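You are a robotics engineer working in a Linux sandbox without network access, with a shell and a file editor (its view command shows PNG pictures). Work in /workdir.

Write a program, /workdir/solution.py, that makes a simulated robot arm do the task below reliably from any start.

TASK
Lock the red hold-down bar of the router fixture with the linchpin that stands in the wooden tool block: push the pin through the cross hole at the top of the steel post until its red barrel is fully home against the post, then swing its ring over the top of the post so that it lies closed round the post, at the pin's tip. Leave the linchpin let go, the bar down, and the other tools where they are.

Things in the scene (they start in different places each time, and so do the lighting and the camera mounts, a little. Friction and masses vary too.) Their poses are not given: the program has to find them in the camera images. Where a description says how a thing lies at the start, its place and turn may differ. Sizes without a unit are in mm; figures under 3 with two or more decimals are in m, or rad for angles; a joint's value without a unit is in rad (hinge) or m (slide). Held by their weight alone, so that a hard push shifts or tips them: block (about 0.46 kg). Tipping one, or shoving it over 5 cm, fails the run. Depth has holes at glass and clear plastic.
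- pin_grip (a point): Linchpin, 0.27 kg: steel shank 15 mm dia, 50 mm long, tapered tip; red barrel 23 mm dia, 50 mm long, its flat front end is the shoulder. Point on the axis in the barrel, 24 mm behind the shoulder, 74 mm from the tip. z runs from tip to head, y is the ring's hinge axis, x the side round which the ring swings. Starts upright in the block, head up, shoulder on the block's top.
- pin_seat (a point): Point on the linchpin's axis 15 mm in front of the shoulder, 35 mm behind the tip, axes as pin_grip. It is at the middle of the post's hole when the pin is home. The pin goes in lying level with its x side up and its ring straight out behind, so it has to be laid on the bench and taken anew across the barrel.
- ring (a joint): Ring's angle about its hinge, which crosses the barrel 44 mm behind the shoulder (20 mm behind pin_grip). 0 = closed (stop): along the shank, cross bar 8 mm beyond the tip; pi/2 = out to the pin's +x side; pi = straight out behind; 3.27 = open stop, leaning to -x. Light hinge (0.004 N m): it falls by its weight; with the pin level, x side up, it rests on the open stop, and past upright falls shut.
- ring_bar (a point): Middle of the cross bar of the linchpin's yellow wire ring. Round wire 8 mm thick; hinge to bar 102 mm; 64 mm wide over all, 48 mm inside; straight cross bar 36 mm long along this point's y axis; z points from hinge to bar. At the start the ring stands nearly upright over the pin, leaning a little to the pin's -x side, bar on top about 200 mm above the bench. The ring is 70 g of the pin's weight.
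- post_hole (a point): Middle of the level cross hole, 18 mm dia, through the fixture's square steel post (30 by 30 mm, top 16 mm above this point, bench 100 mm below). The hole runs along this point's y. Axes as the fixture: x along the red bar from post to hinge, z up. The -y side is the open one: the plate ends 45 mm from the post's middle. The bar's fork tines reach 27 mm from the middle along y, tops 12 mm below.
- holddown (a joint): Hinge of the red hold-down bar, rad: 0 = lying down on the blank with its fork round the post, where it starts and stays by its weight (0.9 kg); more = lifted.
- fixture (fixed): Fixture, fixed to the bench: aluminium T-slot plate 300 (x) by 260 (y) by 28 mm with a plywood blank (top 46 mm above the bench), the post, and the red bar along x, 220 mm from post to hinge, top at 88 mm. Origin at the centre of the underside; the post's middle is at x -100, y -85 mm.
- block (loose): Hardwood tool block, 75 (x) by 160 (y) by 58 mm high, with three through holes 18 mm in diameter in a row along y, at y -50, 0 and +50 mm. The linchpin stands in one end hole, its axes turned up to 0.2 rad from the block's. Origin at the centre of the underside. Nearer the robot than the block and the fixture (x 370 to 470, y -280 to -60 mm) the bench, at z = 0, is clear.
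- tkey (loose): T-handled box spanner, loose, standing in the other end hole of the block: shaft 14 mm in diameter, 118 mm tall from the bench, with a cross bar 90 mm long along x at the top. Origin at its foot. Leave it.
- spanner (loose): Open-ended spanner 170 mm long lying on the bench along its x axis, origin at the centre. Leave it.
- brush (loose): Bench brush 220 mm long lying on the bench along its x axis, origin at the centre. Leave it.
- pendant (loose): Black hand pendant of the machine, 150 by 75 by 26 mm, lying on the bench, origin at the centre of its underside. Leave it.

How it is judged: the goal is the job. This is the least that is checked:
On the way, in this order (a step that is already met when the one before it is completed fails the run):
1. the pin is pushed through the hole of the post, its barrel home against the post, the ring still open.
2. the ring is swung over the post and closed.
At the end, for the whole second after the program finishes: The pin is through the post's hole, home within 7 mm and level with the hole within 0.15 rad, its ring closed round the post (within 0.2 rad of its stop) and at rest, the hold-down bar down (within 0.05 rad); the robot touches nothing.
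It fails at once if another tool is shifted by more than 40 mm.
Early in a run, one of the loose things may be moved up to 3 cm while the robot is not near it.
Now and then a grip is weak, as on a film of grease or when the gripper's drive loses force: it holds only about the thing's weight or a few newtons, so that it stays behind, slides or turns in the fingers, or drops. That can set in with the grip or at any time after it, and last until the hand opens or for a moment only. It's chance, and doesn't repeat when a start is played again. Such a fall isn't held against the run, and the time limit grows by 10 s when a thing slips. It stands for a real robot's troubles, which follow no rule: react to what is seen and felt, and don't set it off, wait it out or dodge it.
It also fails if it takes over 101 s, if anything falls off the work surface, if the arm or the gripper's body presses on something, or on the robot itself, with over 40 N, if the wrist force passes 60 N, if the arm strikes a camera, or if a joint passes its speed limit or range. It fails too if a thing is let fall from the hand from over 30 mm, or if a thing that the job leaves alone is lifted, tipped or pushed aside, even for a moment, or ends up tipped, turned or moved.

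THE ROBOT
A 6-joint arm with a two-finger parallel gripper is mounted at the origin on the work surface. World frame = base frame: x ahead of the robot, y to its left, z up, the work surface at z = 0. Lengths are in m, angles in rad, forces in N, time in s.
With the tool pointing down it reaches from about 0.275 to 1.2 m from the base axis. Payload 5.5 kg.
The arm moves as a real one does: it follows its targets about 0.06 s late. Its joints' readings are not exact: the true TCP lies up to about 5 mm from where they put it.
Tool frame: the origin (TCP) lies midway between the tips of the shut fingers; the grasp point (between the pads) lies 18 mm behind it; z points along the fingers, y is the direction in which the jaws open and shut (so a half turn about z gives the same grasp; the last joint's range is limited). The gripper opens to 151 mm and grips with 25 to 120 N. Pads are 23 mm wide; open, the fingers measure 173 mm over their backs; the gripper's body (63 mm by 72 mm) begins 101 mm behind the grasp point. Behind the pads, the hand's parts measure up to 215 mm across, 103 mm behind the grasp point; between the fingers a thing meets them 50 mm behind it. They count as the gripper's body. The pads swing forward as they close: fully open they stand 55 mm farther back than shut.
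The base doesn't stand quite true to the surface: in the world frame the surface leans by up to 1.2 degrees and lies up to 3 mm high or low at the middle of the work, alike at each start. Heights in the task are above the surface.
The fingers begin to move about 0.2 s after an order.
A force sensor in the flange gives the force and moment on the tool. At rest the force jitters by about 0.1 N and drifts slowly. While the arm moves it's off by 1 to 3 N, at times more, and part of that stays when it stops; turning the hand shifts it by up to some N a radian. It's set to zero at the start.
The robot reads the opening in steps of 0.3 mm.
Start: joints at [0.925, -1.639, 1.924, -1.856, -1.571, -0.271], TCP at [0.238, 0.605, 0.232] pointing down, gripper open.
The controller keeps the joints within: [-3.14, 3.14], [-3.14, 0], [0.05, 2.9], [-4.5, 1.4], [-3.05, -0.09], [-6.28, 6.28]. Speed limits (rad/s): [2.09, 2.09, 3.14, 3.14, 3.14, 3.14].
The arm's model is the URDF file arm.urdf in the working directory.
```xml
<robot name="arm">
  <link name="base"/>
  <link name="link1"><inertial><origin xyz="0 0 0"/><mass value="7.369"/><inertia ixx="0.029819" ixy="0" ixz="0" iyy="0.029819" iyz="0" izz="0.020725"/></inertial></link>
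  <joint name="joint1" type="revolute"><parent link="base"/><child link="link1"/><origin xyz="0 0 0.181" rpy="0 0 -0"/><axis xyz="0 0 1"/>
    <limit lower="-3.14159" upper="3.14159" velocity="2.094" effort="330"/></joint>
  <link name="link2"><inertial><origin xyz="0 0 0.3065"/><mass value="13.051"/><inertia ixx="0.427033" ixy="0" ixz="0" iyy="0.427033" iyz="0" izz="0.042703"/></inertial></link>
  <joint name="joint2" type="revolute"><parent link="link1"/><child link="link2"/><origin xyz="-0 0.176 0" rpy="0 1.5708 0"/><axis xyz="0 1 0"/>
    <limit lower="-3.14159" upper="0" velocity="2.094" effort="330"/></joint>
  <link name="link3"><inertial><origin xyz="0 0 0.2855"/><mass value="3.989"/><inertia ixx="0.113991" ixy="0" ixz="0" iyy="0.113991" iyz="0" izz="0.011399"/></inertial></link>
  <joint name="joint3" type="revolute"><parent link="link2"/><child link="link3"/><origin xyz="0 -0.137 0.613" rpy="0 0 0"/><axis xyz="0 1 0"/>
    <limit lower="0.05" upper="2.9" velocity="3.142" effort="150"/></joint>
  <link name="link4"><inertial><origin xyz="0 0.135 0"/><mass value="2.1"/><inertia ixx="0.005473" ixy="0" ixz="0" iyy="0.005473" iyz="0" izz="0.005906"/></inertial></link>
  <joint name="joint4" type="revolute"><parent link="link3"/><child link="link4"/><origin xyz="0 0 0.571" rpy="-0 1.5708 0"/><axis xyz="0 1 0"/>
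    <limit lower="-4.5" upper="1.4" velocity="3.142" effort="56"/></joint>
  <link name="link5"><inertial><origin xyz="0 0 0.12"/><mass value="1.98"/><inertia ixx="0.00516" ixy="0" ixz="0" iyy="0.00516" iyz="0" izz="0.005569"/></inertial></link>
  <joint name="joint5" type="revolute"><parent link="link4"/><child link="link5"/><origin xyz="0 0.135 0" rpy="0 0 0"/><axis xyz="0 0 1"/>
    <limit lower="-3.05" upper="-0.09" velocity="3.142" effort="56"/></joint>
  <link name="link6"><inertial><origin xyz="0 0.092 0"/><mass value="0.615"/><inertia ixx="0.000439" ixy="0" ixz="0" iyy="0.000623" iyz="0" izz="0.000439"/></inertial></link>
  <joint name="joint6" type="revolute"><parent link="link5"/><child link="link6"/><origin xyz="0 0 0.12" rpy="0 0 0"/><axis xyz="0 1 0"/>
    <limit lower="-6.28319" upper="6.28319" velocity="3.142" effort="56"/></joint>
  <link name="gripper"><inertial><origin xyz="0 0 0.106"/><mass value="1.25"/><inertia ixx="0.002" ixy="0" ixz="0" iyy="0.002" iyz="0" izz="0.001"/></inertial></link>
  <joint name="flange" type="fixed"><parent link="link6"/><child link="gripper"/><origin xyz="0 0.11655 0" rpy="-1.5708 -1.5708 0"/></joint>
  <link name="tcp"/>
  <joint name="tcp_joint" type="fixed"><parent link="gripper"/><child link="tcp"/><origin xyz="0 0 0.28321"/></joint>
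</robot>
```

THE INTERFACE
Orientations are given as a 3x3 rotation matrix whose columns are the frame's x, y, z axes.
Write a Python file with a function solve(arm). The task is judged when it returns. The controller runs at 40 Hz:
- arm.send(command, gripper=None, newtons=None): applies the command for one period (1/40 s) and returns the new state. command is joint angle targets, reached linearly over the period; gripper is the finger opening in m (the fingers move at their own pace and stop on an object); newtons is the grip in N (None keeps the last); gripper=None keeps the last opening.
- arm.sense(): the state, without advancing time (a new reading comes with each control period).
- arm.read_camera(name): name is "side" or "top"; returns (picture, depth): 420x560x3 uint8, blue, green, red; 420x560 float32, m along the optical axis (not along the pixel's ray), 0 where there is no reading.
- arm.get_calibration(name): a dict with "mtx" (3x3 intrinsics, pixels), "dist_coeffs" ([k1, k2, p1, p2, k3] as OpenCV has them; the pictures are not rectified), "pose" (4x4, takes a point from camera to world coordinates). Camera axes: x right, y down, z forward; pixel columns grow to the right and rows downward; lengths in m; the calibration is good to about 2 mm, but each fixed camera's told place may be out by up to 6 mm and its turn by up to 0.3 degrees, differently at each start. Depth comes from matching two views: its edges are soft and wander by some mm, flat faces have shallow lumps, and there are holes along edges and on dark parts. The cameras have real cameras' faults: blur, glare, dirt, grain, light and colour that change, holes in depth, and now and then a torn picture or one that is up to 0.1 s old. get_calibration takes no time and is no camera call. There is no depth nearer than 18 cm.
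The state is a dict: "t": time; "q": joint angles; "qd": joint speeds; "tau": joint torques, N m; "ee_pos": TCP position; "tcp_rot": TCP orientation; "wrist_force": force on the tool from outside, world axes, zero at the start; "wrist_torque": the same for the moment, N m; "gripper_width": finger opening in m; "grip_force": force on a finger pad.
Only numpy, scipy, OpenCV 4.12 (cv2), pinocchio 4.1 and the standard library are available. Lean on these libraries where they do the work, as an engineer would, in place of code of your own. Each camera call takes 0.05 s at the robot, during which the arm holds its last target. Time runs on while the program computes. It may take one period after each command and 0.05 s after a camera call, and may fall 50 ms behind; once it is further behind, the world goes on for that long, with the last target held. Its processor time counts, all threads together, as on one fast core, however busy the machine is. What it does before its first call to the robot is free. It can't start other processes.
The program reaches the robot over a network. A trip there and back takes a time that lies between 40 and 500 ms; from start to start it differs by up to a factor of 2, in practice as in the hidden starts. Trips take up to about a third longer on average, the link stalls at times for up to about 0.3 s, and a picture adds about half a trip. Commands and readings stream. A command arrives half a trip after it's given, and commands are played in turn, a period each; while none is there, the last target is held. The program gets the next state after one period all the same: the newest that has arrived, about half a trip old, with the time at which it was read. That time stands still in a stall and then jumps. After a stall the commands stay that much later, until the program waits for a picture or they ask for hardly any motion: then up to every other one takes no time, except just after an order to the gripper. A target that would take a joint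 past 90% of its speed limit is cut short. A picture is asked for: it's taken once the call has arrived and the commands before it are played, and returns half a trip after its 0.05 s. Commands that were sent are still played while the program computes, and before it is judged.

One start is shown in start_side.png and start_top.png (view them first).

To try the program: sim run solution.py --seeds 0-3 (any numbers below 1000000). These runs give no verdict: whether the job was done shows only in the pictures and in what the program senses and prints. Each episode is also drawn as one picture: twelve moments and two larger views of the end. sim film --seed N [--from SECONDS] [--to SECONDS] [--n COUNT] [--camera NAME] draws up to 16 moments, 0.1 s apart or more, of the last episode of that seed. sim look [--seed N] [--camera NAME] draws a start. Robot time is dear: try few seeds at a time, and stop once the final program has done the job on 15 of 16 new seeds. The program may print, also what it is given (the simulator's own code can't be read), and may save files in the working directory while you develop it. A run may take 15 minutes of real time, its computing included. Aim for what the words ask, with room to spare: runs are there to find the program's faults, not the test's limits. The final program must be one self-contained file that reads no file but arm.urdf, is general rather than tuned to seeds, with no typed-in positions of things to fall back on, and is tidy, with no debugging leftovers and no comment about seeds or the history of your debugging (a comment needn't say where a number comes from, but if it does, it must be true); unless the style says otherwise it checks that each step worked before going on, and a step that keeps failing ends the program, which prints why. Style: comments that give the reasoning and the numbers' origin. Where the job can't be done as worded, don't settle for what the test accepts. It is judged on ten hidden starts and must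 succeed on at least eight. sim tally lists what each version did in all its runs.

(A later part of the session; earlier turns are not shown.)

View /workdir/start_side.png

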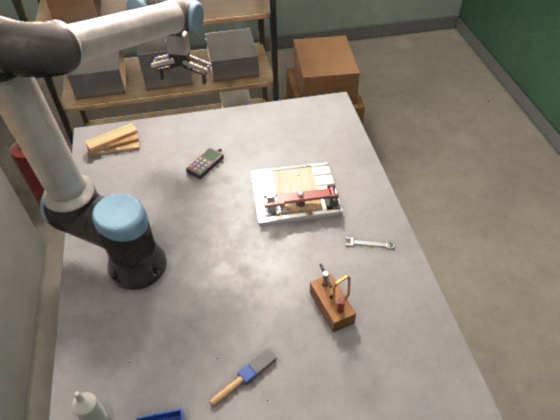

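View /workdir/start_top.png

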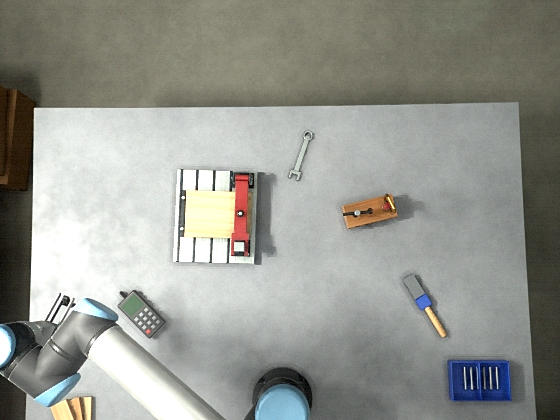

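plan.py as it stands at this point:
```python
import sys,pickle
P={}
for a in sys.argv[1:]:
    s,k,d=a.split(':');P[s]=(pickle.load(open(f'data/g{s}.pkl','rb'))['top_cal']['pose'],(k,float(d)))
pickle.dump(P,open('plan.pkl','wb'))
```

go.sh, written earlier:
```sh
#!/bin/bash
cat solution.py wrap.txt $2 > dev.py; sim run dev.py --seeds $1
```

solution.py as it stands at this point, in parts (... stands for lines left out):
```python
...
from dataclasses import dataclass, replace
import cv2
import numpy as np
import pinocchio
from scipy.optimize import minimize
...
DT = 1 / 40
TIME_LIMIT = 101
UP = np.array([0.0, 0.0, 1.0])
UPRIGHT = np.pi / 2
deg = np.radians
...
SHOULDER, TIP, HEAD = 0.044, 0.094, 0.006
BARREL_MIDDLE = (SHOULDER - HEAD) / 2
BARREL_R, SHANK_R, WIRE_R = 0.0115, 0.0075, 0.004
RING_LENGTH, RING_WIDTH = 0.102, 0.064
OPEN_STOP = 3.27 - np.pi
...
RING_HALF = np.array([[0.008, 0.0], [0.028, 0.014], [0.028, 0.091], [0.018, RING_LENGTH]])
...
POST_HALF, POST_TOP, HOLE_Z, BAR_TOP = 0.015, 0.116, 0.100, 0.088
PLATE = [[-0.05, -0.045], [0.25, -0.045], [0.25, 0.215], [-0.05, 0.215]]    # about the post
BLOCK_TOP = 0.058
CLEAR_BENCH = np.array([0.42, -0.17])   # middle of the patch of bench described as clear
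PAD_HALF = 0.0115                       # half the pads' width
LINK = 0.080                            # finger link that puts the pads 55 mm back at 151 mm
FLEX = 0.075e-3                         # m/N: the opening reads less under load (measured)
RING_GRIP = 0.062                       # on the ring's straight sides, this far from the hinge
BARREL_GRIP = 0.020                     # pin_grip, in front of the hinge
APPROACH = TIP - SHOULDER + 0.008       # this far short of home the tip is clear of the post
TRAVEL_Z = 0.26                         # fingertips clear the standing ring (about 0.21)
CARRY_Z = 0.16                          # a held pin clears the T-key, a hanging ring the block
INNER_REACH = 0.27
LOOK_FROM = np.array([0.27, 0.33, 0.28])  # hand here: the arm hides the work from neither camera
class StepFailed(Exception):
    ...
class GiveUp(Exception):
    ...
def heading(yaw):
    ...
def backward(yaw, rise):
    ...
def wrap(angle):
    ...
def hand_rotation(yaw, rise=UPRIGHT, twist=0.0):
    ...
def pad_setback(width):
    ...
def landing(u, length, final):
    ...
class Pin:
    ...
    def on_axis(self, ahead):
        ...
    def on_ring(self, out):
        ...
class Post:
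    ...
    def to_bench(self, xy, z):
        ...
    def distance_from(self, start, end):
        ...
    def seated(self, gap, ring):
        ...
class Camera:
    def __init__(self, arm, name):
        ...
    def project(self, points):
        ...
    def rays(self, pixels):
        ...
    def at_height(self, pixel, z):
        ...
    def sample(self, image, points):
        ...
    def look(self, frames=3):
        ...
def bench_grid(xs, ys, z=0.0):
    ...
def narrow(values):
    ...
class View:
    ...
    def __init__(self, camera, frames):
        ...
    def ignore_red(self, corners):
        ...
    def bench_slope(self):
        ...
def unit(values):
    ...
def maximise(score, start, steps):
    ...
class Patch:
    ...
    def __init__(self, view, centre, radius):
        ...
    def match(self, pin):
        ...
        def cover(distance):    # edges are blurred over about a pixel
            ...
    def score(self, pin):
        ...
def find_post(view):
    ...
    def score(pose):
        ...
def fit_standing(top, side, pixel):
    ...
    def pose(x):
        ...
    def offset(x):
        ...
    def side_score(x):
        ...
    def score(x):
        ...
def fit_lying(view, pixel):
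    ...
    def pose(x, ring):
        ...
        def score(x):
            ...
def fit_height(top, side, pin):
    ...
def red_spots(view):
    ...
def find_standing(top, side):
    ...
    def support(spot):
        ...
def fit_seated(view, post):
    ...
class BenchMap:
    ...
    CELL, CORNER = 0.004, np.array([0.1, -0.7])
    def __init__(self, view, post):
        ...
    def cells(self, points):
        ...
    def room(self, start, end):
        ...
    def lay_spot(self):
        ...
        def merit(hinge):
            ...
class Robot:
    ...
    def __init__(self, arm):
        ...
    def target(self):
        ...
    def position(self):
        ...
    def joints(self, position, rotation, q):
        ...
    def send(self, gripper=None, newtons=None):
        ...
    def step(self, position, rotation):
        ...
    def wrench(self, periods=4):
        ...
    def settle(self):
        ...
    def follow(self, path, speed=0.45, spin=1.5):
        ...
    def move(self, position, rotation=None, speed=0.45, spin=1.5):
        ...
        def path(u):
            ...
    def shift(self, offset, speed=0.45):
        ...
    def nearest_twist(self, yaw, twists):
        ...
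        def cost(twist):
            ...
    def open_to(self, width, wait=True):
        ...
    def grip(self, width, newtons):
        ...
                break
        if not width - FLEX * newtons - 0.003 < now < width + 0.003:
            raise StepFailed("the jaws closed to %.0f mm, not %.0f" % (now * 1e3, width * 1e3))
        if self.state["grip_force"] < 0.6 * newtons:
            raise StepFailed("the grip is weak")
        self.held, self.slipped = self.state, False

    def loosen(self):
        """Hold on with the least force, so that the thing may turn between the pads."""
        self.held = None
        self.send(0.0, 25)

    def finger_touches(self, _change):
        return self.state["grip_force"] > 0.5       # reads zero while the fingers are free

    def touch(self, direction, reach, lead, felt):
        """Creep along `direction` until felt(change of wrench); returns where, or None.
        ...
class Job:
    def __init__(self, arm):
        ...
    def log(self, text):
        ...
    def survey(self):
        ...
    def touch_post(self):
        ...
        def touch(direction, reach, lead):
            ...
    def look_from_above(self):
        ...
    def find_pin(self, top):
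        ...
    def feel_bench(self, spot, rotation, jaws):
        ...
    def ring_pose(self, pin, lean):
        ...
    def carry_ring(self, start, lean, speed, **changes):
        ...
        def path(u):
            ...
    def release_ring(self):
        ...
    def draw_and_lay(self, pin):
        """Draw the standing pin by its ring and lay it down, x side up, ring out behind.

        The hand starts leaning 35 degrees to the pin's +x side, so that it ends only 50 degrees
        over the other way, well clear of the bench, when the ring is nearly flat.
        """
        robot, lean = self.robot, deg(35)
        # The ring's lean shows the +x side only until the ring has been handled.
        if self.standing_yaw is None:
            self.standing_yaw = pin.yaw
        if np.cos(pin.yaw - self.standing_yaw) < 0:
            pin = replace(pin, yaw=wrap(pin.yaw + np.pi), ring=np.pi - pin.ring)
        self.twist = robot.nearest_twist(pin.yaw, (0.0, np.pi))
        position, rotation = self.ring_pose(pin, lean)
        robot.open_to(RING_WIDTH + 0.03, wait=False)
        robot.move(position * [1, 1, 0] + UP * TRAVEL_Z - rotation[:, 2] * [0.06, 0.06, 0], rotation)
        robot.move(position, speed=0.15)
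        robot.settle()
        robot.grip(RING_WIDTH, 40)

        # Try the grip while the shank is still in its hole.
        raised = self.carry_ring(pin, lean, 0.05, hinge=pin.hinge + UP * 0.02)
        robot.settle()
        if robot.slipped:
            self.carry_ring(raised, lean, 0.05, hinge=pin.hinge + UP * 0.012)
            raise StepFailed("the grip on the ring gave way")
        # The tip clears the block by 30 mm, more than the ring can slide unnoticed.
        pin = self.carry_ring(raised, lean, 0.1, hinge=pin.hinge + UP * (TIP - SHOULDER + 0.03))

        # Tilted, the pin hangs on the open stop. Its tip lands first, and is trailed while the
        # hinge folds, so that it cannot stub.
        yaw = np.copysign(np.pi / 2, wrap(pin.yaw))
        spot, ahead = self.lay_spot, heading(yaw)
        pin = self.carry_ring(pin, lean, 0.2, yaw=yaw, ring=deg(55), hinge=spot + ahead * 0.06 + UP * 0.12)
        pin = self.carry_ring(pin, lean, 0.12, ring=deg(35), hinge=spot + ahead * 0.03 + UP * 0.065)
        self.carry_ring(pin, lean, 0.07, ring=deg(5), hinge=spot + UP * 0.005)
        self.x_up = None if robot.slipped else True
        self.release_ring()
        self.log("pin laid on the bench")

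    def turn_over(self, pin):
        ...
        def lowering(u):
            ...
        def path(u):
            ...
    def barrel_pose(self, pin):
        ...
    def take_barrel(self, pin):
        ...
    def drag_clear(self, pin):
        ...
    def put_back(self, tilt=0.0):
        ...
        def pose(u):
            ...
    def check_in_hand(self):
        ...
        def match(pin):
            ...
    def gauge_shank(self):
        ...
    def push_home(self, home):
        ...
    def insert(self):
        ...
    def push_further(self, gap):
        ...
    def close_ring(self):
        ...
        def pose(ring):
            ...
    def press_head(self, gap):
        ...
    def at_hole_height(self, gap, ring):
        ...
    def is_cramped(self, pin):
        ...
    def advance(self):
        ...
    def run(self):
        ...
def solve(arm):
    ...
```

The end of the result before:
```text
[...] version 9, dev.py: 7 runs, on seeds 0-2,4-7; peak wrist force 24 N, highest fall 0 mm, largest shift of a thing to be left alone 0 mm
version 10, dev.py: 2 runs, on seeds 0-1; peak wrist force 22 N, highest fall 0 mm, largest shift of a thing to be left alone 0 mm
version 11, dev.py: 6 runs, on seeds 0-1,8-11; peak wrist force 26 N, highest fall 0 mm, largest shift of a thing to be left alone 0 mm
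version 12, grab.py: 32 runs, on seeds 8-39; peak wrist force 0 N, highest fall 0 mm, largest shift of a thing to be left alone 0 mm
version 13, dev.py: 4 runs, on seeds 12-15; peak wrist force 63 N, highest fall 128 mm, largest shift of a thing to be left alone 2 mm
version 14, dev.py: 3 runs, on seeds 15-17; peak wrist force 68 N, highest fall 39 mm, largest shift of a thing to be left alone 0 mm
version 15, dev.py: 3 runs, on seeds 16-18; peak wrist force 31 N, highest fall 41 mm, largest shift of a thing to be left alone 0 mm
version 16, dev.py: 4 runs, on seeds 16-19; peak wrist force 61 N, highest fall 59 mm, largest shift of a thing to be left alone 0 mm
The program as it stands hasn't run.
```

```bash
cd /workdir && sed -n '818,872p' solution.py
```

```text
        self.log("pin laid on the bench")

    def turn_over(self, pin):
        """Turn a fallen pin's ring over to the other side: that opens it, or brings the x side up."""
        robot, lean = self.robot, deg(35)
        pin = Pin(pin.hinge, wrap(pin.yaw + np.pi * (pin.ring > UPRIGHT)), 0.0, 0.0)
        # The hand must lean far out beyond the cross bar, for which there is room only along y.
        beyond = pin.hinge - heading(pin.yaw) * 0.33
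        if abs(np.sin(pin.yaw)) < 0.8 or self.post.distance_from(pin.hinge, beyond) < 0.07:
            raise GiveUp("the pin lies so that the hand has no room to turn it over")
        self.twist = robot.nearest_twist(pin.yaw, (0.0, np.pi))
        if self.bench_z is None:
            self.feel_bench(pin.on_ring(RING_GRIP), hand_rotation(pin.yaw, UPRIGHT, self.twist), RING_WIDTH + 0.016)
            robot.shift(UP * 0.04)
        # Only the pads' lower corners can reach the wire, which so lies `low` under the usual place.
        low = 0.012 * np.sin(lean) + PAD_HALF * np.cos(lean) + 0.001 - (WIRE_R + BARREL_R) / 2
        pin.hinge = pin.hinge * [1, 1, 0] + UP * ((WIRE_R + BARREL_R) / 2 + low)
        position, rotation = self.ring_pose(replace(pin, hinge=pin.hinge + UP * self.bench_z), lean)
        robot.open_to(RING_WIDTH + 0.016, wait=False)
        robot.move(position + UP * CARRY_Z, rotation)
        robot.move(position + UP * 0.02)
        robot.move(position, speed=0.04)
        robot.grip(RING_WIDTH, 100)
        self.x_up = None

        # Raise the ring until the pin hangs, and go on over to the side where the hand has room.
        pin = self.carry_ring(pin, lean, 0.15, ring=deg(70), hinge=pin.hinge + UP * 0.115)
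        roomy = self.post.distance_from(self.lay_spot, self.lay_spot + [0, 0.4, 0]) > 0.075
        yaw = np.pi / 2 if pin.yaw > 0 and roomy else -np.pi / 2

        def lowering(u):
            # The barrel was measured to land about 7 mm early in this grip: stop above that.
            forward, height = landing(u, TIP + 0.007, BARREL_R + 0.011)
            hinge = self.lay_spot * [1, 1, 0] + heading(yaw) * forward + UP * (height + self.bench_z)
            return Pin(hinge + low * backward(yaw, deg(115) + UPRIGHT), yaw, 0.0, deg(115))

        pin = self.carry_ring(pin, lean, 0.2, yaw=yaw, hinge=lowering(0).hinge + UP * 0.015)
        self.carry_ring(pin, lean, 0.2, ring=deg(115), hinge=lowering(0).hinge)
        robot.follow(lambda u: self.ring_pose(lowering(u), lean), speed=0.1)
        pin, ahead = lowering(1), heading(yaw)
        # The hand can lean no further. Let the ring turn between the pads for the rest of the way.
        robot.loosen()
        start, rotation = robot.target()

        def path(u):
            ring = pin.ring + u * (deg(160) - pin.ring)
            arc = replace(pin, ring=ring).on_ring(RING_GRIP) - pin.on_ring(RING_GRIP)
            return start + arc + (ahead * 0.015 - UP * 0.004) * u, rotation
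        robot.follow(path, speed=0.04)
        self.release_ring()
        self.log("pin turned over")

    # ---- handling the pin by its barrel

    def barrel_pose(self, pin):
```

```bash
cd /workdir && python3 - <<'E'
s=open('solution.py').read()
s=s.replace('''        raised = self.carry_ring(pin, lean, 0.05, hinge=pin.hinge + UP * 0.02)
        robot.settle()
        if robot.slipped:
            self.carry_ring(raised, lean, 0.05, hinge=pin.hinge + UP * 0.012)
            raise''','''        raised = self.carry_ring(pin, lean, 0.05, hinge=pin.hinge + UP * 0.015)
        robot.settle()
        if robot.slipped:
            raise''')
s=s.replace('''    def loosen(self):
        """Hold on with the least force, so that the thing may turn between the pads."""
        self.held = None
        self.send(0.0, 25)
''','''    def loosen(self, width):
        """Ease off most of the squeeze on a thing `width` wide, so that it may turn between the pads."""
        self.open_to(width - (width - self.state["gripper_width"]) / 4)
''')
s=s.replace("robot.loosen()","robot.loosen(RING_WIDTH)")
open('solution.py','w').write(s)
E
python3 plan.py 19:ring:0.9 16:flip:0 18:barrel:13.2 12:ring:2.1; ./go.sh 12,16,18,19 inj.txt
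```

```text
seed 12: stopped at 101.01 s: out of time (101.01 s, 2.06 s of it while the program computed)
  peaks (forces smoothed over 0.04 s; joint_speed as a share of its limit): {'wrist_N': 26.73, 'joint_speed': 0.74}
  printed:
    PLAN ('ring', 2.1)
    LOG data/r_3877713535.pkl
     12.7 s: post felt, 10 mm from where it was seen
    DBG seated -15.780175030231478 1.9695127656045979 [ 0.45  -0.012]
    DBG standing Pin(hinge=array([ 0.444, -0.217,  0.102]), yaw=-1.8713791577447876, rise=1.5707963267948966, ring=1.4454943416783992) 0.7102844343616528
    INJECT 21.3917 [ 0.451 -0.199  0.232]
     22.2 s: the pin slid out of the fingers; looking again
    DBG seated -17.200060546398163 1.3189712077369347 [ 0.406 -0.011]
    DBG lying Pin(hinge=array([ 0.27 , -0.159,  0.011]), yaw=-0.6807802945281691, rise=0.0, ring=-0.07) 0.9034165140127861
    DBG in hand -1.4 -1.5284073464102068 0.5459149399343896 0.5196516317656288
     43.7 s: the pin has turned in the fingers; looking again
    DBG seated -16.15191650390625 1.9667852034154958 [ 0.425 -0.016]
    DBG lying Pin(hinge=array([ 0.284, -0.125,  0.011]), yaw=1.5326239321039294, rise=0.0, ring=-0.07) 0.9090914478346146
    DBG in hand 0.0 -1.6707963267948966 0.5374364585622481 0.5374364585622481
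     60.4 s: the pin lay x side down; looking again
    DBG seated -16.62886607646942 1.7924096743252613 [ 0.434 -0.007]
    DBG lying Pin(hinge=array([ 0.287, -0.123,  0.011]), yaw=1.5699180979079073, rise=0.0, ring=-0.07) 0.89891825739318
     80.7 s: pin turned over
    DBG seated -16.51030445098877 1.9733852972570485 [ 0.439 -0.018]
    DBG lying Pin(hinge=array([ 0.283, -0.255,  0.011]), yaw=1.640838593106865, rise=0.0, ring=-0.07) 0.9121938132251314
    DBG in hand 1.3322676295501878e-15 -0.12840734641020557 0.6955406127352318 0.10523563588480758
    DBG gauge [-0.192 -0.015 -0.026] False
seed 16: ran (100.08 s, 1.55 s of it while the program computed)
  peaks (forces smoothed over 0.04 s; joint_speed as a share of its limit): {'wrist_N': 24.4, 'joint_speed': 0.74}
  printed:
    PLAN ('flip', 0.0)
    LOG data/r_3877498033.pkl
     14.2 s: post felt, 6 mm from where it was seen
    DBG seated 1.5696182250976562 1.42249059379002 [0.227 0.039]
    DBG standing Pin(hinge=array([ 0.491, -0.234,  0.102]), yaw=-1.1838587369384517, rise=1.5707963267948966, ring=1.4885872615809206) 0.7132542897033833
     26.1 s: pin laid on the bench
    DBG seated -2.22869873046875 3.2488695700936994 [0.165 0.019]
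    DBG lying Pin(hinge=array([ 0.294, -0.172,  0.011]), yaw=1.5749880879965354, rise=0.0, ring=-0.07) 0.86753168297952
    DBG in hand 0.0 -1.4707963267948965 0.35200967741961764 0.35200967741961764
     46.6 s: the pin lay x side down; looking again
    DBG seated -6.05179838114418 1.4651762129030557 [0.197 0.011]
    DBG lying Pin(hinge=array([ 0.297, -0.114,  0.011]), yaw=1.5754385384892322, rise=0.0, ring=-0.07) 0.8740356848144148
     65.0 s: pin turned over
    DBG seated 7.890051424503327 1.433222356437649 [0.23  0.051]
    DBG lying Pin(hinge=array([ 0.299, -0.08 ,  0.011]), yaw=-1.489078493816506, rise=0.0, ring=-0.07) 0.8405501823774195
    DBG in hand -0.09999999999999876 -0.22840734641020566 0.7080243312709189 0.05641225581321457
    DBG gauge [-0.155  0.009  0.136] False
    DBG pushed 3.151596376691943 [ -2.24  -11.339   1.292] [0. 0. 0.] False
     88.1 s: pin home
     96.7 s: ring swung over
    DBG seated 3.2509307861328125 3.0283548911386213 [0.915 0.716]
     98.7 s: done: the pin is home and its ring is shut
seed 18: ran (120.84 s, 2.27 s of it while the program computed)
  peaks (forces smoothed over 0.04 s; joint_speed as a share of its limit): {'wrist_N': 26.73, 'joint_speed': 0.74}
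  printed:
    PLAN ('barrel', 13.2)
    LOG data/r_3877519925.pkl
     13.1 s: post felt, 5 mm from where it was seen
    DBG seated -38.286160469055176 1.5981203357365468 [0.453 0.011]
    DBG standing Pin(hinge=array([ 0.547, -0.332,  0.102]), yaw=-1.3911759180328025, rise=1.5707963267948966, ring=1.4353904771548938) 0.7521964800390474
     26.2 s: pin laid on the bench
    DBG seated -38.41015625 1.4883744517948965 [0.416 0.001]
    DBG lying Pin(hinge=array([ 0.358, -0.194,  0.011]), yaw=-1.5519778264907622, rise=0.0, ring=-0.07) 0.9043134498086886
    DBG in hand 1.3322676295501878e-15 -0.12840734641020557 0.8580603202116922 0.11425825098966336
    DBG gauge [-0.166  0.056 -0.022] False
    INJECT 47.3167 [0.382 0.08  0.093]
    DBG pushed -7.941739850980865 [-8.856 -8.158 17.201] [-0.018  0.005  0.051] True
    DBG seated 11.594656586647035 -0.13902911365032197 [0.945 0.842]
    DBG pushed 8.12220456356298 [-1.352 -2.325  1.495] [0. 0. 0.] True
    DBG seated 14.154571533203125 -0.18609115600585938 [0.928 0.844]
    DBG pushed -10.26457601418942 [-4.947 -8.881  4.391] [-0.002  0.     0.004] False
    DBG pushed -10.047077260428521 [-4.742 -9.678 -1.095] [-0.014  0.004  0.944] False
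    DBG pushed -9.686606434319716 [-3.778 -9.138 -3.06 ] [-0.023  0.007  1.888] False
    DBG seated 11.451698303222656 -0.13602916717529298 [0.949 0.847]
    DBG pushed 8.215615445471192 [-2.005 -3.     2.056] [-0.006  0.002  0.014] True
    DBG seated 13.617118835449217 -0.1725106430053711 [0.932 0.842]
    DBG pushed -10.1348971162888 [-4.673 -9.499  3.99 ] [-0.001  0.     0.002] False
    DBG pushed -9.921117040324907 [-3.734 -9.084 -0.401] [ 0.001 -0.     0.955] False
    DBG pushed -9.523498733024608 [-3.092 -8.576 -2.487] [ 0.002 -0.001  1.856] False
    DBG seated 11.436691284179688 -0.12865821838378907 [0.946 0.838]
    DBG pushed -10.31401198088352 [-4.735 -8.294  3.578] [0. 0. 0.] False
    DBG pushed -10.165382613564972 [-3.558 -8.898 -1.483] [ 0.018 -0.005  0.821] False
    DBG pushed -9.902969386600445 [ -3.907 -11.041  -3.616] [ 0.037 -0.011  1.585] False
    DBG seated 11.493186950683594 -0.13708087921142578 [0.947 0.838]
    DBG pushed -10.384627548962676 [-3.932 -9.296  3.036] [0. 0. 0.] False
    DBG pushed -10.230541836310385 [-3.192 -9.539 -1.363] [ 0.04  -0.012  0.828] False
    DBG pushed -10.106111523738312 [-2.536 -9.231 -3.807] [ 0.091 -0.027  1.607] False
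    DBG seated 11.37307357788086 -0.12950412750244142 [0.946 0.838]
    DBG pushed -10.21596254244148 [ -4.254 -10.737   3.419] [0. 0. 0.] False
    DBG pushed -10.058401877644062 [ -4.058 -10.774  -0.462] [ 0.061 -0.018  0.772] False
    DBG pushed -9.944077023572007 [ -3.272 -10.438  -4.037] [ 0.11  -0.033  1.462] False
    DBG seated 11.27569580078125 -0.1290789794921875 [0.946 0.837]
    DBG pushed -10.191460795834024 [-4.425 -9.188  3.396] [-0.     0.     0.001] False
    DBG pushed -10.087366647352637 [-2.784 -8.854 -1.878] [ 0.036 -0.011  0.809] False
    DBG pushed -9.81857988567582 [ -3.893 -11.091  -3.26 ] [ 0.077 -0.023  1.555] False
    Stopped: the steps bring the job no further
seed 19: stopped at 21.17 s: the force at the wrist passed 60 N (21.17 s, 0.46 s of it while the program computed)
  peaks (forces smoothed over 0.04 s; joint_speed as a share of its limit): {'wrist_N': 63.68, 'joint_speed': 0.66}
  printed:
    PLAN ('ring', 0.9)
    LOG data/r_3877578151.pkl
     12.3 s: post felt, 9 mm from where it was seen
    DBG seated -18.273818969726562 1.4167950600375787 [0.444 0.006]
    DBG standing Pin(hinge=array([ 0.569, -0.212,  0.102]), yaw=-1.5578137953393942, rise=1.5707963267948966, ring=1.490585093885944) 0.7479132161211131
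    INJECT 19.6417 [ 0.57  -0.197  0.154]
seed 12 drawn, picture: /workdir/pics/film_80_12.png
seed 16 drawn, picture: /workdir/pics/film_80_16.png
seed 18 drawn, picture: /workdir/pics/film_80_18.png
seed 19 drawn, picture: /workdir/pics/film_80_19.png
4 run
```

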